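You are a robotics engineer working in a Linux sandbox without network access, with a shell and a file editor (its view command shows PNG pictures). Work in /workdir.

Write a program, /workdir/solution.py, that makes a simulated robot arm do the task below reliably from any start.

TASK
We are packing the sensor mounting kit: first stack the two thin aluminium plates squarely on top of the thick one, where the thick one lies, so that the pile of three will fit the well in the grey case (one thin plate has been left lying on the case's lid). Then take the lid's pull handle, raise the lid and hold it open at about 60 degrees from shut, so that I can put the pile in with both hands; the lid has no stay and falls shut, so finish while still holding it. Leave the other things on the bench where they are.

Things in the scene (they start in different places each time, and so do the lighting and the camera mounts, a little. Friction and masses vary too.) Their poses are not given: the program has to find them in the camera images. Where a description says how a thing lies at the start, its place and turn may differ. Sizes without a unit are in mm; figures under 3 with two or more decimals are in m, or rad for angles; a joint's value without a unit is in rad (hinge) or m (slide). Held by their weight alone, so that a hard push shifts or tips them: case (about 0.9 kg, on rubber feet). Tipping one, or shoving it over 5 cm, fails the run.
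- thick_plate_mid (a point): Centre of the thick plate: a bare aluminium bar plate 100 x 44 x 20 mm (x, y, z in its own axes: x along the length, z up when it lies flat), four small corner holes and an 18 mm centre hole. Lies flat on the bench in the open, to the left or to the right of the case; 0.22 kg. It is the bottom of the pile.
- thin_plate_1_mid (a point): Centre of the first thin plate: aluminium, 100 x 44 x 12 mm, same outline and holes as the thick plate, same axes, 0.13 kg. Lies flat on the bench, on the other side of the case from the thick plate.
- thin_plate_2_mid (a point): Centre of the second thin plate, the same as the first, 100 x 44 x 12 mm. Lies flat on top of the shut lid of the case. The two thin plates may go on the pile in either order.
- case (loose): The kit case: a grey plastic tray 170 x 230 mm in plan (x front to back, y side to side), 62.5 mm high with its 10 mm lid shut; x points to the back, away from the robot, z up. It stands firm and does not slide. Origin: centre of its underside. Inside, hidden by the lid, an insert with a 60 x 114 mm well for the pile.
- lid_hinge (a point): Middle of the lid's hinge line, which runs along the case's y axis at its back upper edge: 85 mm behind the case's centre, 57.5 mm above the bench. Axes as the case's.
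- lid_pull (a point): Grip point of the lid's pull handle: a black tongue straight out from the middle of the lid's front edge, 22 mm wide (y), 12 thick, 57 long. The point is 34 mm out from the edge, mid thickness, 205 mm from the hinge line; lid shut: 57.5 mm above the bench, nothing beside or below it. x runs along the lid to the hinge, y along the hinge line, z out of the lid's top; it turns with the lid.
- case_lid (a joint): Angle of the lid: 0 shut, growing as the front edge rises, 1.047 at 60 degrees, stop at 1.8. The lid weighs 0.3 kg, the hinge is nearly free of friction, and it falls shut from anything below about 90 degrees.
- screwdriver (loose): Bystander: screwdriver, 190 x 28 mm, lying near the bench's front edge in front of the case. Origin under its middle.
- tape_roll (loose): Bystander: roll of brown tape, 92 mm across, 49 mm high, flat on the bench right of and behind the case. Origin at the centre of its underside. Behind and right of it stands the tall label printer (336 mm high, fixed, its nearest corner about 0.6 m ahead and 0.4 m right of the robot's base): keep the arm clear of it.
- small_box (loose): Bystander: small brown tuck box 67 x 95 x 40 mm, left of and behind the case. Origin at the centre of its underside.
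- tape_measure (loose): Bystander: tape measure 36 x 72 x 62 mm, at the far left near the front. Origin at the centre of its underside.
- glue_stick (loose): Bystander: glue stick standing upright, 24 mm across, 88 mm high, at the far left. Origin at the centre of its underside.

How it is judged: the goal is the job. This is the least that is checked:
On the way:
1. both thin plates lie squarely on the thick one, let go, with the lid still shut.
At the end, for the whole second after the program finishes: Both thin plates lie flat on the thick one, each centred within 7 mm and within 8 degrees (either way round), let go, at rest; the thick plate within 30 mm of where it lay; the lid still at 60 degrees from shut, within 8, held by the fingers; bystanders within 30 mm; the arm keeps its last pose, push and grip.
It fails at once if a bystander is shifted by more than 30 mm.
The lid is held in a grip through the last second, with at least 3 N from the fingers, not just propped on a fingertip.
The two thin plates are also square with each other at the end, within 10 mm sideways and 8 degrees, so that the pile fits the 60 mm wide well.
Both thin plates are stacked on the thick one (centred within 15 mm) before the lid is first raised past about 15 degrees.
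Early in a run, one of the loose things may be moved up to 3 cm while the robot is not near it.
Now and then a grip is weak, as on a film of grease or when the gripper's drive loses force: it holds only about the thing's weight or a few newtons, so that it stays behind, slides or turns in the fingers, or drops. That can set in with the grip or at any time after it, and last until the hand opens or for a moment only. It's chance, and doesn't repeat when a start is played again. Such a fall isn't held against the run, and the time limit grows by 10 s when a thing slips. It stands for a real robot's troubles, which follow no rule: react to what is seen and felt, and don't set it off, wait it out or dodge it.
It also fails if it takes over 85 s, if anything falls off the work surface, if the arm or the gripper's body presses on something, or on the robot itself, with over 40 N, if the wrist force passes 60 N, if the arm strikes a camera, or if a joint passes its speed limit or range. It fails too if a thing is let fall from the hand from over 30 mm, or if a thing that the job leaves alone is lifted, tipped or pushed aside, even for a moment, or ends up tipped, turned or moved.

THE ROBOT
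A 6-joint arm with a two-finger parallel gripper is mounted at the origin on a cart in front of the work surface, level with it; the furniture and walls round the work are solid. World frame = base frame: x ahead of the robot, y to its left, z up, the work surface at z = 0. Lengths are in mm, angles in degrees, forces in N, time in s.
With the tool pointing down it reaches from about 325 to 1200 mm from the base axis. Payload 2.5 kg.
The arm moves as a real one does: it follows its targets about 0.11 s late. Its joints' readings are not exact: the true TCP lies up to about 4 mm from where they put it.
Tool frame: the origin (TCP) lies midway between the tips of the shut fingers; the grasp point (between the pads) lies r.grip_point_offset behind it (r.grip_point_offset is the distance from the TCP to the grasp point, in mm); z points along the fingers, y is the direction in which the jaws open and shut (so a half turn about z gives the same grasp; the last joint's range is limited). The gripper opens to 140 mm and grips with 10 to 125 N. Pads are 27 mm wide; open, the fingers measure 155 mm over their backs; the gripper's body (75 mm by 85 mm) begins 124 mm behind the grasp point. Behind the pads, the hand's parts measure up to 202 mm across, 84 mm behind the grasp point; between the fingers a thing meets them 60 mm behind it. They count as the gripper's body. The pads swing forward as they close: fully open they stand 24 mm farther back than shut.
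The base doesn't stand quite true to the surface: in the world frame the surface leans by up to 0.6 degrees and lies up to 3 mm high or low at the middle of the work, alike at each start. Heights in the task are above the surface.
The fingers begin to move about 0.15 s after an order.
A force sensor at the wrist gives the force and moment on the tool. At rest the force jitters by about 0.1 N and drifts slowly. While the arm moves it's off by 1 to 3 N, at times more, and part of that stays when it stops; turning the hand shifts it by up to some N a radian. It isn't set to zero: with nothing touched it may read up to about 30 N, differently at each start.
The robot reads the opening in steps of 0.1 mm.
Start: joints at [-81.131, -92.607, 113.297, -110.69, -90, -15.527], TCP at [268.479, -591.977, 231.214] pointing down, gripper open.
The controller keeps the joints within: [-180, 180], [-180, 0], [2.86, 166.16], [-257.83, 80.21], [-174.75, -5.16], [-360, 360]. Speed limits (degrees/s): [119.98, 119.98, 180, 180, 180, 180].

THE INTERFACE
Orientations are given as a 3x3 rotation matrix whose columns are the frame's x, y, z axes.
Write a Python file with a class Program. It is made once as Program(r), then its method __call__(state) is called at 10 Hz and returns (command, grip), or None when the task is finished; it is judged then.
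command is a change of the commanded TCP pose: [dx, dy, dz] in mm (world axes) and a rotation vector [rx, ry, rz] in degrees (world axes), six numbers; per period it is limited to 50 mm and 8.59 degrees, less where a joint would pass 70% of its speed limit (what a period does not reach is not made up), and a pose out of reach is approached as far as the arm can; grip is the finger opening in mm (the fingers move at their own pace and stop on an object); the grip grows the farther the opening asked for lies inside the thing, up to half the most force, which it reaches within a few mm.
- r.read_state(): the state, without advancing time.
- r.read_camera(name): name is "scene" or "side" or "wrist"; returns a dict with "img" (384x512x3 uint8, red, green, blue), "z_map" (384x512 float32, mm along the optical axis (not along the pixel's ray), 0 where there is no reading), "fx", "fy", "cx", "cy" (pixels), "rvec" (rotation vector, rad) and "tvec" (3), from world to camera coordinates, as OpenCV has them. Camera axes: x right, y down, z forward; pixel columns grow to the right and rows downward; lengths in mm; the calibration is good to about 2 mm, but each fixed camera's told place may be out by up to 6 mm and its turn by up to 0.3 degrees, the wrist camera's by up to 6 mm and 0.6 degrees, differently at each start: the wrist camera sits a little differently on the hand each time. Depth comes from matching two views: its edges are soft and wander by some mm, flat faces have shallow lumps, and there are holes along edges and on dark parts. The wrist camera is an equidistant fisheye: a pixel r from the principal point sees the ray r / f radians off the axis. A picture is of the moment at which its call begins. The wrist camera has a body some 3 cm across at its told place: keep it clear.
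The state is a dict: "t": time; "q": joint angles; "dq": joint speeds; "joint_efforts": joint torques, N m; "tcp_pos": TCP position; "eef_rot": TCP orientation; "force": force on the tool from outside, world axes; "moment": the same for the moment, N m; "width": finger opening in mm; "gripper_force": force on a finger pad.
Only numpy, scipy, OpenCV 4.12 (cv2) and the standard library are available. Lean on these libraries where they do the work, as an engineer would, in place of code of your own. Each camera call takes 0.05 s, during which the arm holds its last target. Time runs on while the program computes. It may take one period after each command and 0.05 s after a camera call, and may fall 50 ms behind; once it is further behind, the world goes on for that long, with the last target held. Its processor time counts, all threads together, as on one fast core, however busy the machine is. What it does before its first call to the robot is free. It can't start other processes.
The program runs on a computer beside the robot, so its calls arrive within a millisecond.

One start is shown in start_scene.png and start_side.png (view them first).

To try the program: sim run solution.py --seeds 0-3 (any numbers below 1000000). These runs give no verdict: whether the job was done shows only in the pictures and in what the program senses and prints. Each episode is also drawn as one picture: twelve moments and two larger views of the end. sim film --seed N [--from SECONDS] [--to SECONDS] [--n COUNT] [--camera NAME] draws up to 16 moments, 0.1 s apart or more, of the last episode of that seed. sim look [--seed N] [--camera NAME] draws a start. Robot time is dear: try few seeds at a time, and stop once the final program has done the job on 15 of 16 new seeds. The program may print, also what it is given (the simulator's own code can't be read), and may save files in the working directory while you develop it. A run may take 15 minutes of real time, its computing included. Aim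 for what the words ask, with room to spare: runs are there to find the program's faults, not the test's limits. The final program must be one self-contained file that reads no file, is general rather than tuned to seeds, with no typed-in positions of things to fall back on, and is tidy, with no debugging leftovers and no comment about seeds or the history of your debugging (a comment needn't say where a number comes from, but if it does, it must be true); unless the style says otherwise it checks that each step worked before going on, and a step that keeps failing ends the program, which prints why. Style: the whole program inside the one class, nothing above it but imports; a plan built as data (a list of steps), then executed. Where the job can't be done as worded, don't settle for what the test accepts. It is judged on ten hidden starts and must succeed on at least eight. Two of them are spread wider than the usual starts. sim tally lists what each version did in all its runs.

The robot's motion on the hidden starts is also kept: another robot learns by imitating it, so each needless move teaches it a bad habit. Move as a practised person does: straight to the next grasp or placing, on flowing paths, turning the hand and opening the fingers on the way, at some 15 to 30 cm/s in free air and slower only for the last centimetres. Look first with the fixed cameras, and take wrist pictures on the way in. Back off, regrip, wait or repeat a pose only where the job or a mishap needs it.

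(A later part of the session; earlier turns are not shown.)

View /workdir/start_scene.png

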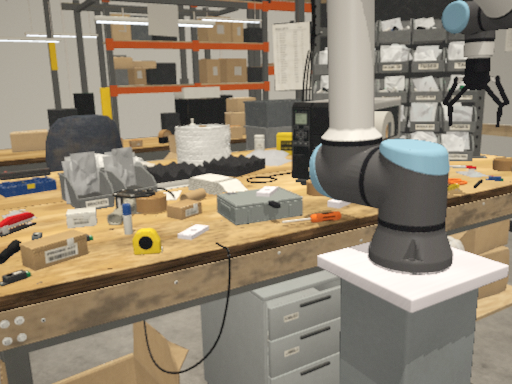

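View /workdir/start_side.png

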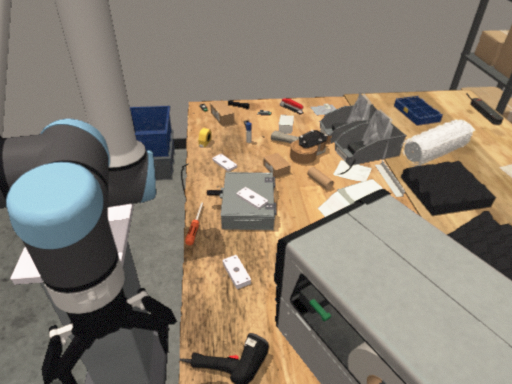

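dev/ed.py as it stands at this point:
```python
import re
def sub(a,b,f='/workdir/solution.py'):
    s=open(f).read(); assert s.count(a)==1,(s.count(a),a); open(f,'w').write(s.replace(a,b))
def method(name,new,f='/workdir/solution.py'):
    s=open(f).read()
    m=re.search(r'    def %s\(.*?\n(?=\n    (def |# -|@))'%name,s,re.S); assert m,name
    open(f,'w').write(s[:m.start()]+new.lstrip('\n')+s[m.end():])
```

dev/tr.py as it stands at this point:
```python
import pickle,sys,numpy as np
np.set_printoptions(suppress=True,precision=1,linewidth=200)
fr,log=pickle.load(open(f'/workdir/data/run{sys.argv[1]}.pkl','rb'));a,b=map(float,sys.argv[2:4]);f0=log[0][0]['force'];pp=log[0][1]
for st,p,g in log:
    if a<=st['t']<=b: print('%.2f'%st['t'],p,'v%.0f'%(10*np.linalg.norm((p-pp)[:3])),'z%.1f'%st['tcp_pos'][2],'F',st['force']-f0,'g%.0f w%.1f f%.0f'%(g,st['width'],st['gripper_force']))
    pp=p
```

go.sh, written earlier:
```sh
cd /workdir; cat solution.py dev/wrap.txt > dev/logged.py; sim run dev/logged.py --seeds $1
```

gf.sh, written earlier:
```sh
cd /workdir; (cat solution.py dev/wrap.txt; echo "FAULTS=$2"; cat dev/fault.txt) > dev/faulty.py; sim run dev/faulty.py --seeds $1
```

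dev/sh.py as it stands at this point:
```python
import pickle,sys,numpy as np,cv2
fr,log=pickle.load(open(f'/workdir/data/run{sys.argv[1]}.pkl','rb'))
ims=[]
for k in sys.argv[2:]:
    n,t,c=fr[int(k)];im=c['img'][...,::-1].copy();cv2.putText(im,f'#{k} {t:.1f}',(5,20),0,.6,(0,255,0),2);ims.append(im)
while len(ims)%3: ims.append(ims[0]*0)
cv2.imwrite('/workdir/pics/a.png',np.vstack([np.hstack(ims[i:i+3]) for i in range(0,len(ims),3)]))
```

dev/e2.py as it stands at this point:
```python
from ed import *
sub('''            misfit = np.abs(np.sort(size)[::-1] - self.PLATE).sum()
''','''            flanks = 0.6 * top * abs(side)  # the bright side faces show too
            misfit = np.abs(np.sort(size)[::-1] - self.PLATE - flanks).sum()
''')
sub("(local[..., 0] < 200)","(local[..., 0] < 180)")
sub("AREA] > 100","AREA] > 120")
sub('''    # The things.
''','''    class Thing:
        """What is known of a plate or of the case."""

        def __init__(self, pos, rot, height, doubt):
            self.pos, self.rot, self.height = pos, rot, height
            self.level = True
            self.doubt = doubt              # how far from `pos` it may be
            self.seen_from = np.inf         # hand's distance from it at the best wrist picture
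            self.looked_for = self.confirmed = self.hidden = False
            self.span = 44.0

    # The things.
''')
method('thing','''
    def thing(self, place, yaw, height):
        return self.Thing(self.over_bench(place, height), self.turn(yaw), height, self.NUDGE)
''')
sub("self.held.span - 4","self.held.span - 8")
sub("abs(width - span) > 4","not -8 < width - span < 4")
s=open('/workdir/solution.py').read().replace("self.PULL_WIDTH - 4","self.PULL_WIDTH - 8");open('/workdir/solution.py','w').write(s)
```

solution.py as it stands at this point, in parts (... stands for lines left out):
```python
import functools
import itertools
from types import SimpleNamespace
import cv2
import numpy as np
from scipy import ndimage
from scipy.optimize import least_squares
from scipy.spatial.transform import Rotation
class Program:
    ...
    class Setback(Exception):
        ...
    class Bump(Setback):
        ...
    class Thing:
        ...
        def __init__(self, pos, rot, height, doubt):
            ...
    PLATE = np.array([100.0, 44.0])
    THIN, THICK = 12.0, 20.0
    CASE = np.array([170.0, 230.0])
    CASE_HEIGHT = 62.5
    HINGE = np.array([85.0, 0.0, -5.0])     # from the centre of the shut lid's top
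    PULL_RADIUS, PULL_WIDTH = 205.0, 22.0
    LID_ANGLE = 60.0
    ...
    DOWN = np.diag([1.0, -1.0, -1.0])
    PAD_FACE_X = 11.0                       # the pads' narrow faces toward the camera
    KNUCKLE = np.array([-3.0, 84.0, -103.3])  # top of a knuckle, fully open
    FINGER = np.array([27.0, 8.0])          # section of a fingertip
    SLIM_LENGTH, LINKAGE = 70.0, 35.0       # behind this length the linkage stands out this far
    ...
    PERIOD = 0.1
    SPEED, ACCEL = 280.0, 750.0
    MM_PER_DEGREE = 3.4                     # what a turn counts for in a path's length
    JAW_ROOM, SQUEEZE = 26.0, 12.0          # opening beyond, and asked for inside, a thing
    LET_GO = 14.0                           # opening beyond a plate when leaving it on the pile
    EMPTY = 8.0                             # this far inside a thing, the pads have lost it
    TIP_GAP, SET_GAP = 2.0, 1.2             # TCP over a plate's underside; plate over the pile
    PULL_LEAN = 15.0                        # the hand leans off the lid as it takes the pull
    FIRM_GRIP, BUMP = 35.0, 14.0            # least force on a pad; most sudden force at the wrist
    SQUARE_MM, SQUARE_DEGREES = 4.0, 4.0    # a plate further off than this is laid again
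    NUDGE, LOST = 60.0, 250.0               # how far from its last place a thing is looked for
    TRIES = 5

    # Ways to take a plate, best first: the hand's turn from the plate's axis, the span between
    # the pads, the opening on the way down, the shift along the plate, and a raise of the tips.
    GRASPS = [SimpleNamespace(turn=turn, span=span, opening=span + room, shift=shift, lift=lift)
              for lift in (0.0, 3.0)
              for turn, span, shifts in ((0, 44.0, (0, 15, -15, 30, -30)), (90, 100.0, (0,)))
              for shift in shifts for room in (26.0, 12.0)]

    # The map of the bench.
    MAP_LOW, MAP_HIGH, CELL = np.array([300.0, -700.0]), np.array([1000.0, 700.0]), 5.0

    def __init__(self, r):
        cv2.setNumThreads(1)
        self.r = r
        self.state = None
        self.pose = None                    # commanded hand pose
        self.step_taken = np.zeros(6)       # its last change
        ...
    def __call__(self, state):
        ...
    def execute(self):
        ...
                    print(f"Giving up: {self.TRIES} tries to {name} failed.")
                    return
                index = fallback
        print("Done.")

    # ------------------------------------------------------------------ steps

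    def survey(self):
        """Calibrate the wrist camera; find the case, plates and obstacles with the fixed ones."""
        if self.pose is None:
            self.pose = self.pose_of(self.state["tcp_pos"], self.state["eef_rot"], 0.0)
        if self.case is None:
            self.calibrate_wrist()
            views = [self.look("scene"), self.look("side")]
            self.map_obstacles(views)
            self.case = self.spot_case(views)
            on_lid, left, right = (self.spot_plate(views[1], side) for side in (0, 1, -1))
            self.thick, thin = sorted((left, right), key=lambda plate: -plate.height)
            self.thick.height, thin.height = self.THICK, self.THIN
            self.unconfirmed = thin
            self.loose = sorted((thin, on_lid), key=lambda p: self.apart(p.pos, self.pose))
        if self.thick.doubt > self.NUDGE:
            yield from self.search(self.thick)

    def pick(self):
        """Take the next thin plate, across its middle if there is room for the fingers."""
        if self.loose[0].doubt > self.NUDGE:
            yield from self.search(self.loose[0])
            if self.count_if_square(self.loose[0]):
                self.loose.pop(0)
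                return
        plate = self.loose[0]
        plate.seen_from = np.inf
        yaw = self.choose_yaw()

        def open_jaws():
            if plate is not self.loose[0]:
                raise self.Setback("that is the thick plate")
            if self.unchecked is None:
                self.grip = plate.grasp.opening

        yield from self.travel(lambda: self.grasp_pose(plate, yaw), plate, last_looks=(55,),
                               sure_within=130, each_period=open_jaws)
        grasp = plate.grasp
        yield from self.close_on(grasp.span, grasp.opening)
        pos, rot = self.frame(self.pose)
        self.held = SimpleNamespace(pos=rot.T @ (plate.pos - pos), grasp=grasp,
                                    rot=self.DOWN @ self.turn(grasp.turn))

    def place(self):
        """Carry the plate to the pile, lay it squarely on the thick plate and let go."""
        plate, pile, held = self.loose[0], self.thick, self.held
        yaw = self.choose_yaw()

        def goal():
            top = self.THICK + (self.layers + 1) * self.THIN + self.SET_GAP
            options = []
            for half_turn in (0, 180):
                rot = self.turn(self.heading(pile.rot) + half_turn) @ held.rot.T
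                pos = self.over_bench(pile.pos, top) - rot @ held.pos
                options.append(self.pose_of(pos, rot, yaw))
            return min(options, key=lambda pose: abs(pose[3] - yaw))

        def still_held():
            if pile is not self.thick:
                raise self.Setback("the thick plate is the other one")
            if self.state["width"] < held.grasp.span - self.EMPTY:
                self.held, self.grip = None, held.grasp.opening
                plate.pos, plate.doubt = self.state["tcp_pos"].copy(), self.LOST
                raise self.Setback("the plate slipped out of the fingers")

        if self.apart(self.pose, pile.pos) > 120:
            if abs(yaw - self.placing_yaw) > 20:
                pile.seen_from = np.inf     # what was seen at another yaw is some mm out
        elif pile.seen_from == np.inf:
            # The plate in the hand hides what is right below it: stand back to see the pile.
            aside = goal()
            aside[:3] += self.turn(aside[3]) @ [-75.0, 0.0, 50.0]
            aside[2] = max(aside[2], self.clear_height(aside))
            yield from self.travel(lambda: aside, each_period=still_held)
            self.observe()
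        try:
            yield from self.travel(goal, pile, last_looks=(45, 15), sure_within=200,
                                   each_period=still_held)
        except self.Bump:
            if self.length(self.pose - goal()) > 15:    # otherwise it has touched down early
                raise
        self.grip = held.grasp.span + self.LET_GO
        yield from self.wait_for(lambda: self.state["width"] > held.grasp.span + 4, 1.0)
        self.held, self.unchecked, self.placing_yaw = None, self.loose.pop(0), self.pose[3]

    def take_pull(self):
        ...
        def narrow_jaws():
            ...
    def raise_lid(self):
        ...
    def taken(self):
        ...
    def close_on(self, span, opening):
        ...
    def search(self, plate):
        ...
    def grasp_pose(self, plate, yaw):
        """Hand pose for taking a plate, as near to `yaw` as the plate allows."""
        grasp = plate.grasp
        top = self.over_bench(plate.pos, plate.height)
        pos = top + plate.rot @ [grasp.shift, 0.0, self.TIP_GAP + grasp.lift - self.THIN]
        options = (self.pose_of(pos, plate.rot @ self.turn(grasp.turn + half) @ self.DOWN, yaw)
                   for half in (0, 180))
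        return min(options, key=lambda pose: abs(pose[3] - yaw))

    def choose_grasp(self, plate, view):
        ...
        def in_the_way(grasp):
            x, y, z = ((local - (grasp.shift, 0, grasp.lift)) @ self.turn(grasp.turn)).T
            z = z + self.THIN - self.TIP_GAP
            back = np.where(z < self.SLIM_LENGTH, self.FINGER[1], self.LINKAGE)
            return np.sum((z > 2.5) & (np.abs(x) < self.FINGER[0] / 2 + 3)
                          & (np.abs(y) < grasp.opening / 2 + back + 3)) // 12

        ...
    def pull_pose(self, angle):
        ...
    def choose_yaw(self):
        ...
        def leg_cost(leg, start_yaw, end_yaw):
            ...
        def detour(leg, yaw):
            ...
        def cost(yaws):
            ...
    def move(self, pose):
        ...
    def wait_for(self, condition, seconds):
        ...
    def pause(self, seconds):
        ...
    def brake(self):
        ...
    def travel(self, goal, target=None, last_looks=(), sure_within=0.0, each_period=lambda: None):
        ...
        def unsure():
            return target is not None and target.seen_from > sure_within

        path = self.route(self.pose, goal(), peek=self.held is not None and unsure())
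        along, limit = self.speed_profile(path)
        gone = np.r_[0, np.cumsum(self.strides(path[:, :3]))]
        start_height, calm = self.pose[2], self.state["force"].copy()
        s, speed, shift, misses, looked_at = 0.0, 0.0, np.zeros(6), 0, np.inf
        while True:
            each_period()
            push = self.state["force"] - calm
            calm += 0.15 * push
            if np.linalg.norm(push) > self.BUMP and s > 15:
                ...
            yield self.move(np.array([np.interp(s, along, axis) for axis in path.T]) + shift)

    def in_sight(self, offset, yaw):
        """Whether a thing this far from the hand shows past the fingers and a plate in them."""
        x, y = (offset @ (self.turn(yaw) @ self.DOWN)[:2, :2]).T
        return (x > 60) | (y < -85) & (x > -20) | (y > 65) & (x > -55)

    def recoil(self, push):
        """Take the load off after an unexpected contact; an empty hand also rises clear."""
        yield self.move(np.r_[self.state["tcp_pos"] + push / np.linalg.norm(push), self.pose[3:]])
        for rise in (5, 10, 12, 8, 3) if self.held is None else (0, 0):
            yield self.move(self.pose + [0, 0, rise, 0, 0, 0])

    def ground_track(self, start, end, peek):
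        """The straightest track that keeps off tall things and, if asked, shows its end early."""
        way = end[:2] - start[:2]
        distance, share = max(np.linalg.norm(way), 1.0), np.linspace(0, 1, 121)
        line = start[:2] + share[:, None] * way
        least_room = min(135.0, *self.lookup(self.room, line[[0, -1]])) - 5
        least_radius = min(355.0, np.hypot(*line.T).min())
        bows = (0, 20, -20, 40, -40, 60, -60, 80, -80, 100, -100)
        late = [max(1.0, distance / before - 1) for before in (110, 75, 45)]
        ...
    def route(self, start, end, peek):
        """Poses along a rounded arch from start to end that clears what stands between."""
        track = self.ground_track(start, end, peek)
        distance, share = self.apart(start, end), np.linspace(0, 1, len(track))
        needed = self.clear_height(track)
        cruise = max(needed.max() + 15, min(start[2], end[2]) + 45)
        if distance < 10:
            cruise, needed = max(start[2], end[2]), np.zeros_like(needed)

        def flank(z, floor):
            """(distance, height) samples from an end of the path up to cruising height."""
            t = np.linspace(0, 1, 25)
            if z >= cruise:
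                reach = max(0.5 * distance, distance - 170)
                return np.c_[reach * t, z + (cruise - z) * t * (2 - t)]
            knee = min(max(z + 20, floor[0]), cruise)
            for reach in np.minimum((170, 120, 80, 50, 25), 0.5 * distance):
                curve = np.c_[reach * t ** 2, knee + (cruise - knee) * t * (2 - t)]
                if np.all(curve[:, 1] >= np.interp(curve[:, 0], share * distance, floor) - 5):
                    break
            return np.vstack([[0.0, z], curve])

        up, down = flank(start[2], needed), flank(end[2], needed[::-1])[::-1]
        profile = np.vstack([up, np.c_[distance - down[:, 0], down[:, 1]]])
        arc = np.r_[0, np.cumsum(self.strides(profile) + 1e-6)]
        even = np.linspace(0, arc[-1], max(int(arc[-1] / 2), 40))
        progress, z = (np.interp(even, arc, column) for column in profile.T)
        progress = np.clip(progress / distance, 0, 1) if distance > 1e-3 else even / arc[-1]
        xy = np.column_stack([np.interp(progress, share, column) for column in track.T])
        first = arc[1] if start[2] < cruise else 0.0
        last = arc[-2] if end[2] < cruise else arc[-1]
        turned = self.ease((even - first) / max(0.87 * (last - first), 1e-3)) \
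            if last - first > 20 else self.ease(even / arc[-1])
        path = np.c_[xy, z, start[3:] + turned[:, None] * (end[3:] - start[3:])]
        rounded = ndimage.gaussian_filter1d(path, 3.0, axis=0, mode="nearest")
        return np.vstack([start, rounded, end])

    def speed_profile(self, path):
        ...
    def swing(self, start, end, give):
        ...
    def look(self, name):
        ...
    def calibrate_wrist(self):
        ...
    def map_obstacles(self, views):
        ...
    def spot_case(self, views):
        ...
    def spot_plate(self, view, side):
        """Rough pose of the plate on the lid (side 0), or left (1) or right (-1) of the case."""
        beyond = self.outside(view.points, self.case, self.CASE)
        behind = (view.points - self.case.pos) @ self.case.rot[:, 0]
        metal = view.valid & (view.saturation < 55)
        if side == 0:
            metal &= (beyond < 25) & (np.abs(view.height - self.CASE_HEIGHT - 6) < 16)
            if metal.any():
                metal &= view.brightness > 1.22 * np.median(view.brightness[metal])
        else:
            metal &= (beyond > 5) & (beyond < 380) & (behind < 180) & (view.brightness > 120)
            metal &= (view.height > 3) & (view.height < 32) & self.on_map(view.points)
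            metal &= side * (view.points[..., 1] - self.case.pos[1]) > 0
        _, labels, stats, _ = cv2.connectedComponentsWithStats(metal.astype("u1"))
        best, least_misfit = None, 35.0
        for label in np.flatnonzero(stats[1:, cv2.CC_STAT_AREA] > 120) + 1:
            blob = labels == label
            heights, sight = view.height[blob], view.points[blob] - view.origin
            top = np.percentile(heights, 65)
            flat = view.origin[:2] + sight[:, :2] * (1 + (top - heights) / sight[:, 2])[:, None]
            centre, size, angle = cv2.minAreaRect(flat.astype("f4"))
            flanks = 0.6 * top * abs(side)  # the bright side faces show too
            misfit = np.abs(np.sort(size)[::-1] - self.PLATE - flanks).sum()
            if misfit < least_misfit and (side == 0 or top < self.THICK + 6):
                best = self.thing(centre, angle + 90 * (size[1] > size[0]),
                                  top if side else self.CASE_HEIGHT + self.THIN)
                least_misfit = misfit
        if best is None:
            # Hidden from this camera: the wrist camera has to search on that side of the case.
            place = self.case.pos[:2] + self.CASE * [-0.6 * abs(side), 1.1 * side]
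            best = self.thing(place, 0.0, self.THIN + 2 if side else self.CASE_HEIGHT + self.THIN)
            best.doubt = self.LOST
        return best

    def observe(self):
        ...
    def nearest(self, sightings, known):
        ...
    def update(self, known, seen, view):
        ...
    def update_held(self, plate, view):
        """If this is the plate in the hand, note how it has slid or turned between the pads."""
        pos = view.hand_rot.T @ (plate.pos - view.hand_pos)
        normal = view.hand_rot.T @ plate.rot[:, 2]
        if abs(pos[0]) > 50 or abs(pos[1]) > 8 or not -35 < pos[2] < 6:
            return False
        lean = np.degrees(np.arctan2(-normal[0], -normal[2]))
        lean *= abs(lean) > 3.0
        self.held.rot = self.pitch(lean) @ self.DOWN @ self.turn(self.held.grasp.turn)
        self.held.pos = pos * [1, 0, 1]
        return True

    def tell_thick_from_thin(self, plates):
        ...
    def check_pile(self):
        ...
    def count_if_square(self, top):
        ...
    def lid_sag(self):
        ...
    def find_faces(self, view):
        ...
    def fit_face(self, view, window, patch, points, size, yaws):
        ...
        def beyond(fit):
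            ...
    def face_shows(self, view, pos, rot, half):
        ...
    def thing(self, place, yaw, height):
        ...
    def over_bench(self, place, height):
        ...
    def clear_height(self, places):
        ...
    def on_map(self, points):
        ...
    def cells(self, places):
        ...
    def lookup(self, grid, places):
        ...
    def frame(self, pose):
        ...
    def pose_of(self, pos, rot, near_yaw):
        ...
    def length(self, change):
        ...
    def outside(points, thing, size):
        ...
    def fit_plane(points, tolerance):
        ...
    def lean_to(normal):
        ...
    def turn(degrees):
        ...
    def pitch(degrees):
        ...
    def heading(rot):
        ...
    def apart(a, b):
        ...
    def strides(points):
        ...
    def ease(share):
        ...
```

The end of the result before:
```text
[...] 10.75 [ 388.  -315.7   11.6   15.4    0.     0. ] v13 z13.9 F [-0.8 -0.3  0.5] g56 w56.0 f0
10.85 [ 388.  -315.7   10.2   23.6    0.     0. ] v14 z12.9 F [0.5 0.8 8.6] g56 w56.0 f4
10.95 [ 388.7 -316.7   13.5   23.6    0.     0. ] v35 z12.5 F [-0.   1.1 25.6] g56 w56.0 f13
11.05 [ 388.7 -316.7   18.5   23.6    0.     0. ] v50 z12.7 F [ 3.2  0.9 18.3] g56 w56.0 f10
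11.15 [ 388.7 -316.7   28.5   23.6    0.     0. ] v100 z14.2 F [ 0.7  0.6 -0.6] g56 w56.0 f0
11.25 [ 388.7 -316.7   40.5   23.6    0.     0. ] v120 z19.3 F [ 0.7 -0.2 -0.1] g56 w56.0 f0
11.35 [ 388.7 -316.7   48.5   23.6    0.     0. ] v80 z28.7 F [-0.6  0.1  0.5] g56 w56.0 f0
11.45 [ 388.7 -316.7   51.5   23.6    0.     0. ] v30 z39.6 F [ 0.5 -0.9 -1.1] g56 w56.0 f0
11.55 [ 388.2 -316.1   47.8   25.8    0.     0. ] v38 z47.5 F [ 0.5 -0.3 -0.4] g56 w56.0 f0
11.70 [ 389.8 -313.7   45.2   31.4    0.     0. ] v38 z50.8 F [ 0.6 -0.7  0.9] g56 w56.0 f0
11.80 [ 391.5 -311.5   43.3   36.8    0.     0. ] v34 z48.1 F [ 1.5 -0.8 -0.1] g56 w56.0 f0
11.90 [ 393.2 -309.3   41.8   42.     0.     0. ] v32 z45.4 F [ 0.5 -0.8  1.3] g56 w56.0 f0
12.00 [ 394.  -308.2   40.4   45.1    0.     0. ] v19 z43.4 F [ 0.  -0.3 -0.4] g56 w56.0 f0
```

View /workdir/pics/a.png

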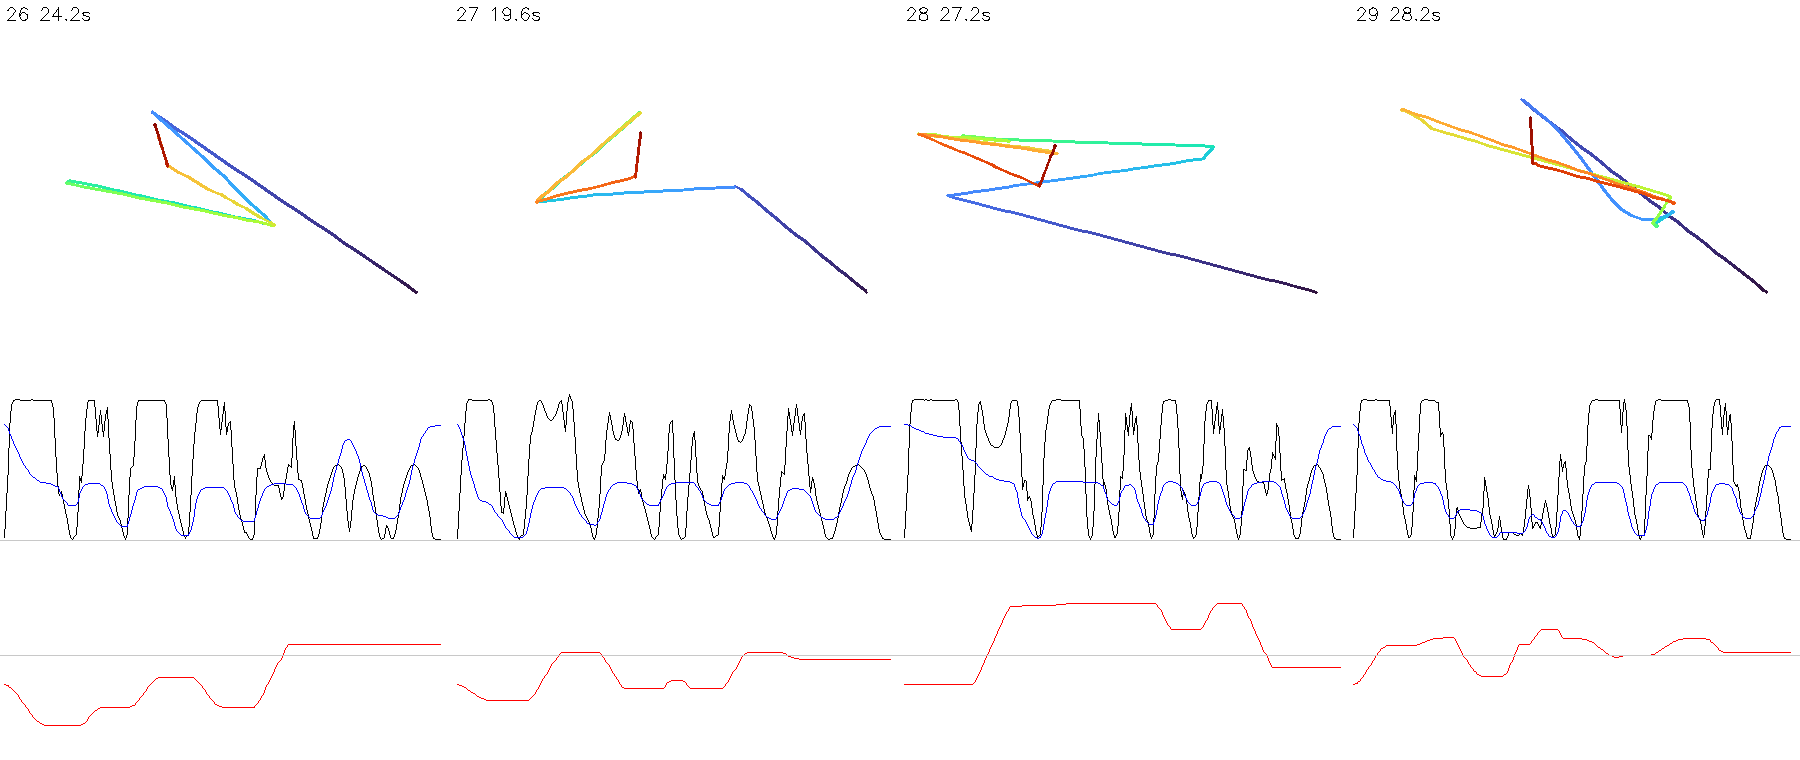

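```bash
cd /workdir; cat > dev/o4.py <<'E'
import sys,pickle,numpy as np,cv2
src=open('/workdir/solution.py').read().replace("            if misfit < least_misfit","            print('   ',side,blob.sum(),np.round(centre),np.round(sorted(size)),round(float(top),1),round(misfit),end='')\n            if misfit < least_misfit").replace("AREA] > 120","AREA] > 60")
exec(src)
class R:
    grip_point_offset=18.8
    def read_camera(s,n): return s.d[n]
for i in [1,2,3,4,5,6,7,8,9,10,11,12,13,17,19,20,21,23,24,25,27,28,29]:
    fr,log=pickle.load(open(f'/workdir/data/run{i}.pkl','rb'))
    r=R();r.d={n:c for n,t,c in fr[:3]};p=Program(r);p.state=log[0][0];print('\n',i,end='');next(p.survey(),None)
    if i==28: cv2.imwrite('/workdir/pics/a.png',cv2.resize(r.d['side']['img'][100:250,170:370,::-1],None,fx=5,fy=5,interpolation=cv2.INTER_NEAREST))
E
python3 dev/o4.py
```

View /workdir/pics/a.png

```text

 1    0 275 [601.  75.] [ 47. 106.] 72.8 9    1 303 [397. 252.] [ 64. 118.] 17.9 17    -1 473 [ 435. -174.] [ 53. 105.] 10.7 4
 2    0 270 [565.  40.] [ 45. 102.] 73.6 3    1 204 [536. 339.] [ 56. 105.] 9.7 7    -1 621 [ 500. -273.] [ 56. 104.] 19.1 7
 3    0 233 [613.  19.] [48. 98.] 75.5 6    1 212 [415. 338.] [ 61. 101.] 19.8 16    -1 585 [ 456. -319.] [ 47. 108.] 11.6 5
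 4    0 338 [615. -69.] [ 46. 104.] 74.3 6    1 243 [427. 260.] [ 54. 107.] 10.3 5    -1 692 [ 471. -298.] [ 58. 100.] 19.4 14
 5    0 206 [594.  81.] [43. 99.] 75.1 2    1 304 [398. 229.] [ 70. 102.] 16.7 23    -1 633 [ 493. -322.] [ 54. 102.] 11.8 8
 6    0 255 [568.  52.] [ 45. 102.] 74.7 3    1 285 [395. 232.] [ 63. 109.] 21.1 9    -1 552 [ 494. -266.] [ 52. 102.] 11.5 6
 7    0 272 [612.  17.] [ 46. 101.] 72.5 3    1 277 [540. 267.] [ 61. 119.] 16.5 16    -1 464 [ 557. -221.] [ 51. 105.] 11.4 2
 8    0 227 [577. 115.] [ 46. 101.] 71.4 4    1 77 [726. 486.] [57. 81.] 29.6 42    1 208 [475. 368.] [ 61. 105.] 9.4 12    -1 672 [ 491. -296.] [ 55. 109.] 19.7 4
 9    0 250 [548.  39.] [ 43. 101.] 75.1 2    1 243 [396. 267.] [ 46. 124.] 17.0 21    -1 600 [ 399. -301.] [ 50. 107.] 11.6 2
 10    0 282 [590.  45.] [ 47. 100.] 73.2 3    1 226 [464. 324.] [ 54. 110.] 10.2 8    -1 628 [ 422. -235.] [ 54. 108.] 19.0 5
 11    0 275 [537.  76.] [ 46. 106.] 73.4 8    1 204 [581. 344.] [ 55. 108.] 10.6 6    -1 752 [ 452. -333.] [ 53. 109.] 18.9 5
 12    0 250 [559. 156.] [ 50. 105.] 76.0 11    1 208 [526. 359.] [ 61. 102.] 9.2 14    -1 721 [ 471. -323.] [ 59. 104.] 19.1 11
 13    0 216 [588.  62.] [45. 99.] 73.2 2    1 226 [454. 411.] [ 57. 126.] 18.7 17    -1 509 [ 521. -232.] [ 50. 105.] 12.4 3
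 17    0 292 [583.  13.] [ 46. 103.] 72.9 5    1 245 [521. 277.] [ 57. 103.] 11.5 10    -1 642 [ 499. -250.] [ 59. 102.] 17.7 12
 19    0 279 [562.  41.] [ 48. 101.] 71.7 6    1 209 [486. 318.] [ 54. 108.] 9.4 8    -1 241 [ 568. -189.] [50. 64.] 19.4 54
 20    0 244 [603. 111.] [ 48. 103.] 74.3 7    1 200 [439. 241.] [ 46. 111.] 12.0 9    -1 509 [ 538. -252.] [59. 89.] 19.4 26
 21    0 245 [596.  70.] [ 46. 102.] 73.1 3    1 211 [478. 291.] [ 53. 109.] 12.1 3    -1 78 [811.  33.] [38. 42.] 12.9 79    -1 540 [ 392. -243.] [ 52. 104.] 19.2 11
 23    0 299 [574.   9.] [ 48. 104.] 71.7 8    1 194 [387. 376.] [ 53. 107.] 11.0 3    -1 665 [ 440. -318.] [ 55. 104.] 19.4 8
 24    0 232 [573.  52.] [ 45. 100.] 75.0 2    1 112 [740. 521.] [ 60. 108.] 27.1 9    1 194 [557. 399.] [ 56. 104.] 10.2 8    -1 685 [ 420. -350.] [ 50. 108.] 19.1 9
 25    0 342 [627. -31.] [ 47. 105.] 74.4 9    1 79 [944. 257.] [ 53. 109.] 6.3 11    1 228 [513. 308.] [ 59. 103.] 9.8 12    1 229 [838.  41.] [ 52. 136.] 21.3 28    -1 811 [ 481. -368.] [ 55. 105.] 18.4 6
 27    0 386 [598. -31.] [ 50. 116.] 73.4 22    1 318 [439. 228.] [ 72. 106.] 17.5 22    -1 486 [ 461. -267.] [ 46. 108.] 11.2 5    -1 95 [ 615. -478.] [  5. 151.] 26.4 91
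 28    0 269 [515.  61.] [ 46. 101.] 74.2 3    1 232 [540. 428.] [ 62. 187.] 18.2 84    -1 605 [ 510. -309.] [ 47. 107.] 10.6 4
 29    0 273 [618.  21.] [ 47. 102.] 73.6 5    1 211 [580. 322.] [56. 99.] 10.5 12    -1 782 [ 415. -363.] [ 56. 106.] 18.5 6
```

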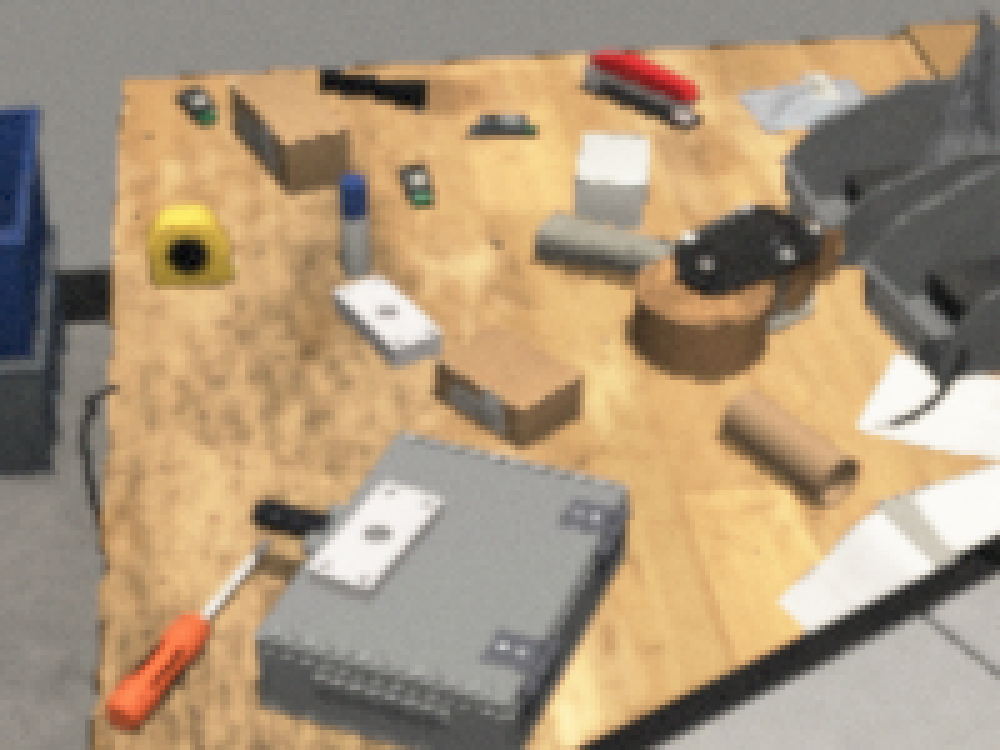

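```bash
cd /workdir; cat > dev/e9.py <<'E'
from ed import *
sub('''            blob = labels == label
''','''            blob = labels == label
            blob &= view.brightness > 0.88 * np.percentile(view.brightness[blob], 85)   # its top
''')
sub('''            top = np.percentile(heights, 65)
''','''            top = np.median(heights)
''')
sub('''            flanks = 0.6 * top * abs(side)  # the bright side faces show too
''','')
sub(" - self.PLATE - flanks)"," - self.PLATE)")
sub("(behind < 180)","(behind < 150)")
sub("self.case.pos[1]) > 0","self.case.pos[1]) > 20")
method('survey','''
    def survey(self):
        """Calibrate the wrist camera; find the case, plates and obstacles with the fixed ones."""
        self.pose = self.pose_of(self.state["tcp_pos"], self.state["eef_rot"], 0.0)
        self.calibrate_wrist()
        views = [self.look("scene"), self.look("side")]
        self.map_obstacles(views)
        self.case = self.spot_case(views)
        on_lid, left, right = (self.spot_plate(views[1], side) for side in (0, 1, -1))
        self.thick, thin = sorted((left, right), key=lambda plate: -plate.height)
        self.thick.height, thin.height = self.THICK, self.THIN
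        self.unconfirmed = thin
        self.loose = sorted((thin, on_lid), key=lambda plate: self.apart(plate.pos, self.pose))
        yield self.move(self.pose)
''')
s=open('/workdir/solution.py').read()
a=s.index("        if self.apart(self.pose, pile.pos) > 120:");b=s.index("        try:\n            yield from self.travel(goal")
s=s[:a]+'''        # The plate in the hand hides what is right below it, so the pile is seen on the way in.
        near = self.apart(self.pose, pile.pos) < 120
        if pile.doubt > self.NUDGE or near and pile.seen_from == np.inf:
            yield from self.search(pile, each_period=still_held)
            near = True
        yaw = self.choose_yaw()
        if not near and abs(yaw - self.placing_yaw) > 20:
            pile.seen_from = np.inf         # what was seen at another yaw is some mm out
'''+s[b:]
open('/workdir/solution.py','w').write(s)
sub("self.thick, self.held\n        yaw = self.choose_yaw()\n","self.thick, self.held\n")
method('search','''
    def search(self, plate, each_period=lambda: None):
        """Look for a lost plate from where the hand is, then from around its last known place."""
        plate.seen_from = np.inf
        centre = plate.pos.copy()
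        if self.unchecked is None and self.apart(self.pose, centre) < self.LOST:
            yield from self.pause(0.3)
            self.observe()
        for offset in ((-90, 0), (-170, 0), (20, 110), (20, -110)):
            if plate.seen_from < np.inf:
                return
            view = np.r_[centre + self.turn(self.pose[3]) @ (*offset, 0), self.pose[3], 0, 0]
            view[:2] *= max(1.0, 380.0 / np.hypot(*view[:2]))
            view[2] = 130.0
            if self.lookup(self.room, view) > 120:
                yield from self.travel(lambda: view, each_period=each_period)
                self.observe()
        if plate.seen_from == np.inf:
            raise self.Setback("the plate is nowhere to be seen")
''')
sub('''        yield from self.travel(lambda: self.grasp_pose(plate, yaw), plate''','''        low = self.unchecked is None and self.pose[2] < plate.pos[2] + 20
        if low and (self.length(self.grasp_pose(plate, yaw) - self.pose) > 25
                    or self.grip != plate.grasp.opening):
            yield from self.rise()
        yield from self.travel(lambda: self.grasp_pose(plate, yaw), plate''')
method('recoil','''
    def recoil(self, push):
        """Take the load off after an unexpected contact; an empty hand also rises clear."""
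        yield self.move(np.r_[self.state["tcp_pos"] + push / np.linalg.norm(push), self.pose[3:]])
        yield from self.rise() if self.held is None else self.pause(0.2)

    def rise(self):
        for step in (6, 12, 12, 8, 3):
            yield self.move(self.pose + [0, 0, step, 0, 0, 0])
''')
sub('''        if distance < 10:
''','''        if distance < 10 and self.length((end - start) * [0, 0, 0, 1, 1, 1]) < 25:
''')
sub('''    # Ways to take a plate, best first: the hand's turn from the plate's axis, the span between
    # the pads, the opening on the way down, the shift along the plate, and a raise of the tips.
    GRASPS = [SimpleNamespace(turn=turn, span=span, opening=span + room, shift=shift, lift=lift)
              for lift in (0.0, 3.0)
              for turn, span, shifts in ((0, 44.0, (0, 15, -15, 30, -30)), (90, 100.0, (0,)))
              for shift in shifts for room in (26.0, 12.0)]
''','''    # Ways to take a plate, best first: the hand's turn from the plate's axis, the span between
    # the pads, how much further back they stand at that span than across a plate, the opening
    # on the way down, the shift along the plate, and a raise of the tips.
    GRASPS = [SimpleNamespace(turn=turn, span=span, back=back, opening=span + room, shift=shift,
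                              lift=lift)
              for lift in (0.0, 3.0)
              for turn, span, back, shifts in ((0, 44.0, 0.0, (0, 15, -15, 30, -30)),
                                               (90, 100.0, 7.5, (0,)))
              for shift in shifts for room in (26.0, 12.0)]
''')
sub('''        pos = top + plate.rot @ [grasp.shift, 0.0, self.TIP_GAP + grasp.lift - self.THIN]
''','''        depth = self.THIN - self.TIP_GAP - grasp.lift + grasp.back
        pos = top + plate.rot @ [grasp.shift, 0.0, -depth]
''')
sub("            back = np.where(z < self.SLIM_LENGTH","            bulk = np.where(z < self.SLIM_LENGTH")
sub("grasp.opening / 2 + back + 3","grasp.opening / 2 + bulk + 3")
E
cd dev; python3 e9.py; cd ..; python3 dev/o4.py; echo; sh dev/gf.sh 22 "('plate',0,130)"; sh dev/go.sh 13;  sh dev/go.sh 21
```

```text

 1    0 226 [601.  75.] [43. 99.] 72.1 2    1 178 [396. 263.] [ 46. 102.] 18.2 4    -1 344 [ 435. -169.] [ 45. 100.] 10.2 1
 2    0 221 [565.  40.] [43. 98.] 73.2 2    1 138 [538. 346.] [44. 97.] 9.7 3    -1 411 [ 501. -267.] [ 44. 100.] 19.1 1
 3    0 217 [613.  19.] [45. 98.] 75.1 3    1 133 [413. 347.] [41. 97.] 19.6 6    -1 440 [ 457. -315.] [ 43. 100.] 11.3 1
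 4    0 277 [615. -69.] [ 43. 100.] 73.8 1    1 164 [426. 265.] [ 44. 100.] 10.2 0    -1 461 [ 471. -292.] [ 45. 100.] 19.5 1
 5    0 206 [594.  82.] [43. 99.] 74.4 2    1 173 [398. 242.] [ 42. 100.] 17.2 2    -1 524 [ 493. -318.] [ 47. 102.] 11.4 4
 6    0 249 [568.  54.] [ 46. 101.] 74.0 3    1 193 [397. 241.] [ 46. 102.] 21.1 4    -1 442 [ 493. -263.] [ 45. 101.] 11.2 2
 7    0 232 [612.  18.] [44. 98.] 71.9 2    1 159 [541. 279.] [ 45. 100.] 16.6 1    -1 357 [ 557. -217.] [44. 99.] 11.2 1
 8    0 225 [578. 116.] [ 46. 102.] 70.4 4    1 36 [720. 499.] [30. 59.] 28.8 55    1 148 [475. 376.] [ 48. 101.] 9.3 5    -1 493 [ 491. -291.] [ 46. 102.] 19.5 4
 9    0 250 [548.  40.] [ 43. 101.] 74.1 2    1 189 [395. 280.] [ 46. 101.] 16.4 3    -1 508 [ 399. -297.] [ 46. 102.] 11.1 3
 10    0 253 [590.  45.] [44. 99.] 72.6 1    1 161 [465. 331.] [45. 99.] 10.1 1    -1 434 [ 422. -228.] [44. 99.] 19.0 1
 11    0 204 [537.  80.] [43. 96.] 73.0 6    1 141 [584. 350.] [44. 95.] 10.6 5    -1 514 [ 453. -328.] [ 44. 100.] 19.0 0
 12    0 218 [559. 157.] [ 46. 102.] 75.4 4    1 161 [525. 365.] [ 49. 101.] 9.1 5    -1 524 [ 472. -317.] [ 46. 103.] 19.0 5
 13    0 216 [589.  63.] [45. 99.] 72.6 2    1 144 [455. 424.] [ 45. 102.] 19.0 3    -1 428 [ 521. -228.] [ 46. 102.] 11.9 3
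 17    0 224 [584.  14.] [41. 99.] 72.2 4    1 154 [520. 285.] [43. 97.] 11.8 4    -1 384 [ 501. -243.] [44. 98.] 17.9 3
 19    0 258 [562.  41.] [ 45. 101.] 71.0 2    1 155 [485. 325.] [46. 95.] 9.2 7    -1 165 [ 571. -181.] [46. 46.] 19.3 56
 20    0 191 [604. 110.] [43. 98.] 74.1 2    1 148 [438. 248.] [44. 98.] 11.6 2    -1 333 [ 537. -245.] [44. 86.] 19.4 14
 21    0 202 [596.  70.] [43. 98.] 72.6 3    1 140 [478. 297.] [ 42. 100.] 12.0 2    -1 391 [ 390. -240.] [ 44. 100.] 19.1 0
 23    0 231 [574.   8.] [43. 98.] 71.5 2    1 125 [387. 383.] [43. 97.] 11.0 4    -1 447 [ 439. -312.] [44. 98.] 19.4 2
 24    0 227 [573.  52.] [ 44. 100.] 74.3 0    1 33 [719. 507.] [41. 48.] 29.1 55    1 130 [557. 406.] [ 43. 100.] 10.3 1    -1 510 [ 420. -345.] [44. 99.] 18.9 1
 25    0 248 [627. -31.] [42. 97.] 74.2 6    1 39 [944. 257.] [ 53. 101.] 3.7 11    1 134 [515. 315.] [42. 96.] 10.0 6    1 169 [835.  55.] [ 37. 137.] 14.3 45    -1 546 [ 481. -363.] [ 44. 100.] 18.5 0
 27    0 311 [599. -30.] [ 45. 108.] 73.0 9    1 289 [440. 228.] [70. 98.] 16.3 27    -1 135 [ 460. -268.] [ 44. 104.] 10.2 4    -1 91 [ 613. -472.] [  5. 143.] 22.6 82
 28    0 243 [515.  61.] [44. 99.] 73.7 1    1 125 [550. 409.] [ 43. 101.] 18.0 2    -1 446 [ 511. -305.] [ 44. 101.] 10.4 1
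 29    0 213 [618.  21.] [43. 97.] 73.4 4    1 142 [581. 330.] [42. 99.] 10.1 2    -1 526 [ 414. -357.] [ 44. 100.] 18.4 0
seed 22: ran (25.05 s, 0.05 s of it while the program computed)
  peaks (forces smoothed over 0.04 s; joint_speed as a share of its limit): {'wrist_N': 15.68, 'joint_speed': 0.34}
  printed:
    fault ('plate', 0, 130)
    6.3 s: could not stack the first thin plate: the plate slipped out of the fingers
    square False off [-39.8  60.9] tw 9.2 h 11.9
    10.2 s: thin plate 1 lies on the pile, 0.1 mm and 0.1 degrees off the thick one.
    square True off [0.1 0.1] tw 0.1 h 32.0
    18.3 s: thin plate 2 lies on the pile, 0.3 mm and 0.2 degrees off the thick one.
    square True off [0.3 0.1] tw -0.2 h 44.0
    23.6 s: the lid stands at about 61 degrees, gripped with 62 N.
    Done.
    log 30 sag -0.63 grip 62 lag 0.5
seed 22 drawn, picture: /workdir/pics/film_40_22.png
1 run
seed 13: ran (19.52 s, 0.07 s of it while the program computed)
  peaks (forces smoothed over 0.04 s; joint_speed as a share of its limit): {'wrist_N': 15.95, 'joint_speed': 0.51}
  printed:
    6.5 s: thin plate 1 lies on the pile, 0.3 mm and 0.2 degrees off the thick one.
    square True off [-0.3 -0.2] tw -0.2 h 32.0
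    13.0 s: thin plate 2 lies on the pile, 0.2 mm and 0.3 degrees off the thick one.
    square True off [-0.  -0.2] tw -0.3 h 44.0
    18.0 s: the lid stands at about 61 degrees, gripped with 61 N.
    Done.
    log 31 sag -0.69 grip 61 lag 0.5
seed 13 drawn, picture: /workdir/pics/film_41_13.png
1 run
seed 21: ran (21.6 s)
  peaks (forces smoothed over 0.04 s; joint_speed as a share of its limit): {'wrist_N': 13.34, 'joint_speed': 0.42}
  printed:
    8.8 s: thin plate 1 lies on the pile, 0.4 mm and 0.2 degrees off the thick one.
    square True off [0.3 0.1] tw 0.2 h 32.1
    14.2 s: thin plate 2 lies on the pile, 0.6 mm and 1.2 degrees off the thick one.
    square True off [0.6 0.1] tw 1.2 h 44.1
    20.1 s: the lid stands at about 61 degrees, gripped with 62 N.
    Done.
    log 32 sag -1.12 grip 62 lag 0.4
seed 21 drawn, picture: /workdir/pics/film_42_21.png
1 run
```

```bash
cd /workdir; (cat solution.py dev/wrap.txt; cat <<'E'

_L=Program
class Program(_L):
    GRASPS=[g for g in _L.GRASPS if g.turn==90]
E
) > dev/faulty.py; sim run dev/faulty.py --seeds 14
```

```text
seed 14: ran (21.35 s)
  peaks (forces smoothed over 0.04 s; joint_speed as a share of its limit): {'wrist_N': 18.69, 'joint_speed': 0.44}
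  printed:
    4.5 s: could not stack the first thin plate: bumped into something (14 N)
    7.3 s: thin plate 1 lies on the pile, 0.3 mm and 0.4 degrees off the thick one.
    square True off [0.2 0.2] tw 0.4 h 32.1
    14.3 s: thin plate 2 lies on the pile, 0.6 mm and 0.4 degrees off the thick one.
    square True off [0.3 0.5] tw -0.4 h 44.1
    19.9 s: the lid stands at about 61 degrees, gripped with 62 N.
    Done.
    log 33 sag -0.87 grip 62 lag 0.5
seed 14 drawn, picture: /workdir/pics/film_43_14.png
1 run
```

```bash
cd /workdir; python3 dev/tr.py 33 3.9 5 | cut -c1-140; grep held data/run33.txt; python3 dev/tr.py 33 10 11.2 | cut -c1-140
```

```text
3.90 [585.1  14.3  60.5 -41.7   0.    0. ] v0 z60.5 F [ 0.1  0.3 -0.4] g88 w116.0 f0
4.00 [585.1  14.3  68.  -41.7   0.    0. ] v75 z61.3 F [ 0.9  0.4 12.7] g88 w96.4 f65
4.10 [585.1  14.3  83.  -41.7   0.    0. ] v150 z62.2 F [-0.4  0.5 -3.3] g88 w96.3 f68
4.20 [584.5  14.4  68.  -41.7   0.    0. ] v150 z69.0 F [-0.5  0.2 -3.8] g88 w96.3 f68
4.30 [584.5  14.4  68.  -41.7   0.    0. ] v0 z77.6 F [ 0.7 -0.   2.7] g88 w96.3 f68
4.40 [584.5  14.4  68.  -41.7   0.    0. ] v0 z70.6 F [-0.5  1.3 -3.9] g88 w96.3 f68
4.50 [584.5  14.4  75.5 -41.7   0.    0. ] v75 z68.0 F [ 0.1  0.3 -1.3] g88 w96.3 f68
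4.60 [584.5  14.3  90.5 -41.7   0.    0. ] v150 z69.1 F [-0.2  0.3 -2.2] g88 w96.3 f68
4.70 [583.3  10.7 101.4 -41.8   0.    0. ] v115 z76.5 F [-0.4 -0.  -3.4] g88 w96.3 f68
4.80 [578.6  -3.8 107.6 -43.1   0.    0. ] v165 z89.4 F [-0.5  1.8 -1.3] g88 w96.3 f68
4.90 [571.1 -26.7 110.7 -47.1   0.    0. ] v243 z100.2 F [-0.5  2.2 -0.7] g88 w96.3 f68
5.00 [562.4 -53.3 112.4 -54.4   0.    0. ] v280 z106.9 F [-0.8  1.1 -1.4] g88 w96.3 f68
5.20    held [  0.6  -6.4 -16.6] n [0. 0.]
5.55    held [  0.6  -5.8 -16.6] n [0. 0.]
6.10    held [  0.7  -6.4 -16.5] n [0. 0.]
6.45    held [  0.6  -3.5 -16.5] n [0. 0.]
12.30    held [  0.7  -6.4 -16.7] n [0. 0.]
12.65    held [  0.6  -7.5 -16.7] n [0. 0.]
13.10    held [  0.7  -5.5 -16.7] n [0. 0.]
13.45    held [  0.8  -6.6 -16.7] n [0. 0.]
10.00 [545.8 281.8   6.1 -63.5   0.    0. ] v53 z19.5 F [ 0.2 -0.2 -0.6] g126 w126.1 f0
10.10 [545.8 281.8   2.3 -63.5   0.    0. ] v38 z12.0 F [ 0.8 -0.3 -0.3] g126 w126.1 f0
10.20 [545.8 281.8  -0.3 -63.5   0.    0. ] v26 z6.5 F [-0.2  0.8 -0.9] g126 w126.1 f0
10.30 [545.8 281.8  -0.3 -63.5   0.    0. ] v0 z2.6 F [ 0.2  0.5 -0.4] g88 w126.1 f0
10.40 [545.8 281.8  -0.3 -63.5   0.    0. ] v0 z0.2 F [-0.2 -0.2 -0.3] g88 w126.1 f0
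10.50 [545.8 281.8  -0.3 -63.5   0.    0. ] v0 z-0.3 F [-0.1  0.1 -0.5] g88 w116.0 f0
10.60 [545.8 281.8   7.2 -63.5   0.    0. ] v75 z0.5 F [ 1.8  0.9 10.8] g88 w96.4 f66
10.70 [545.8 281.8  22.2 -63.5   0.    0. ] v150 z1.4 F [-0.3 -0.  -2.5] g88 w96.3 f68
10.80 [545.8 281.3  44.7 -63.5   0.    0. ] v225 z8.3 F [ 1.  -0.3 -2.5] g88 w96.3 f68
10.90 [545.2 274.   67.3 -63.9   0.    0. ] v238 z23.0 F [-0.7  1.3 -1.8] g88 w96.3 f68
11.00 [543.7 256.1  85.8 -65.    0.    0. ] v258 z44.1 F [ 1.5  2.4 -1.1] g88 w96.3 f68
11.10 [541.7 231.2  98.3 -66.7   0.    0. ] v279 z66.1 F [1.1 1.2 1. ] g88 w96.3 f68
11.20 [539.5 204.3 105.7 -69.    0.    0. ] v280 z84.4 F [ 0.1  1.4 -0.9] g88 w96.3 f68
```

```bash
cd /workdir; cat > dev/e10.py <<'E'
from ed import *
sub('''            calm += 0.15 * push
''','''            calm += push if s <= 15 else 0.15 * push    # a grasp's jolt is no baseline
''')
sub("abs(pos[1]) > 8","abs(pos[1]) > 15")
E
cd dev; python3 e10.py; cd ..; awk 'length>100' solution.py; sim run solution.py --seeds 100-107
```

```text
                  f"{np.linalg.norm(offset):.1f} mm and {abs(twist):.1f} degrees off the thick one.")
seed 100: ran (18.97 s, 0.07 s of it while the program computed)
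  peaks (forces smoothed over 0.04 s; joint_speed as a share of its limit): {'wrist_N': 14.3, 'joint_speed': 0.57}
  printed:
    8.0 s: thin plate 1 lies on the pile, 0.5 mm and 0.3 degrees off the thick one.
    12.6 s: thin plate 2 lies on the pile, 0.8 mm and 0.1 degrees off the thick one.
    17.6 s: the lid stands at about 61 degrees, gripped with 61 N.
    Done.
seed 101: ran (19.02 s, 0.07 s of it while the program computed)
  peaks (forces smoothed over 0.04 s; joint_speed as a share of its limit): {'wrist_N': 14.82, 'joint_speed': 0.39}
  printed:
    7.1 s: thin plate 1 lies on the pile, 0.2 mm and 0.2 degrees off the thick one.
    12.3 s: thin plate 2 lies on the pile, 0.3 mm and 0.8 degrees off the thick one.
    17.7 s: the lid stands at about 61 degrees, gripped with 61 N.
    Done.
seed 102: ran (21.76 s, 0.06 s of it while the program computed)
  peaks (forces smoothed over 0.04 s; joint_speed as a share of its limit): {'wrist_N': 15.55, 'joint_speed': 0.46}
  printed:
    8.5 s: thin plate 1 lies on the pile, 0.9 mm and 0.2 degrees off the thick one.
    15.2 s: thin plate 2 lies on the pile, 0.7 mm and 0.9 degrees off the thick one.
    20.4 s: the lid stands at about 61 degrees, gripped with 62 N.
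    Done.
seed 103: ran (23.61 s, 0.06 s of it while the program computed)
  peaks (forces smoothed over 0.04 s; joint_speed as a share of its limit): {'wrist_N': 14.53, 'joint_speed': 0.53}
  printed:
    6.1 s: could not stack the first thin plate: it is not in sight
    9.8 s: thin plate 1 lies on the pile, 0.5 mm and 1.4 degrees off the thick one.
    17.6 s: thin plate 2 lies on the pile, 0.3 mm and 0.2 degrees off the thick one.
    22.3 s: the lid stands at about 61 degrees, gripped with 62 N.
    Done.
seed 104: ran (18.12 s, 0.07 s of it while the program computed)
  peaks (forces smoothed over 0.04 s; joint_speed as a share of its limit): {'wrist_N': 15.22, 'joint_speed': 0.33}
  printed:
    7.2 s: thin plate 1 lies on the pile, 0.6 mm and 0.3 degrees off the thick one.
    11.8 s: thin plate 2 lies on the pile, 0.5 mm and 0.1 degrees off the thick one.
    16.8 s: the lid stands at about 61 degrees, gripped with 62 N.
    Done.
seed 105: ran (18.3 s)
  peaks (forces smoothed over 0.04 s; joint_speed as a share of its limit): {'wrist_N': 15.44, 'joint_speed': 0.4}
  printed:
    7.4 s: thin plate 1 lies on the pile, 0.4 mm and 0.3 degrees off the thick one.
    11.8 s: thin plate 2 lies on the pile, 0.3 mm and 0.5 degrees off the thick one.
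    16.9 s: the lid stands at about 61 degrees, gripped with 62 N.
    Done.
seed 106: ran (18.26 s, 0.06 s of it while the program computed)
  peaks (forces smoothed over 0.04 s; joint_speed as a share of its limit): {'wrist_N': 15.16, 'joint_speed': 0.45}
  printed:
    7.0 s: thin plate 1 lies on the pile, 0.5 mm and 0.6 degrees off the thick one.
    12.0 s: thin plate 2 lies on the pile, 0.7 mm and 0.5 degrees off the thick one.
    16.9 s: the lid stands at about 61 degrees, gripped with 62 N.
    Done.
seed 107: ran (17.35 s)
  peaks (forces smoothed over 0.04 s; joint_speed as a share of its limit): {'wrist_N': 15.51, 'joint_speed': 0.59}
  printed:
    6.8 s: thin plate 1 lies on the pile, 0.3 mm and 0.2 degrees off the thick one.
    11.1 s: thin plate 2 lies on the pile, 0.3 mm and 0.2 degrees off the thick one.
    16.0 s: the lid stands at about 61 degrees, gripped with 62 N.
    Done.
seed 100 drawn, picture: /workdir/pics/film_51_100.png
seed 101 drawn, picture: /workdir/pics/film_51_101.png
seed 102 drawn, picture: /workdir/pics/film_51_102.png
seed 103 drawn, picture: /workdir/pics/film_51_103.png
seed 104 drawn, picture: /workdir/pics/film_51_104.png
seed 105 drawn, picture: /workdir/pics/film_51_105.png
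seed 106 drawn, picture: /workdir/pics/film_51_106.png
seed 107 drawn, picture: /workdir/pics/film_51_107.png
8 run
```

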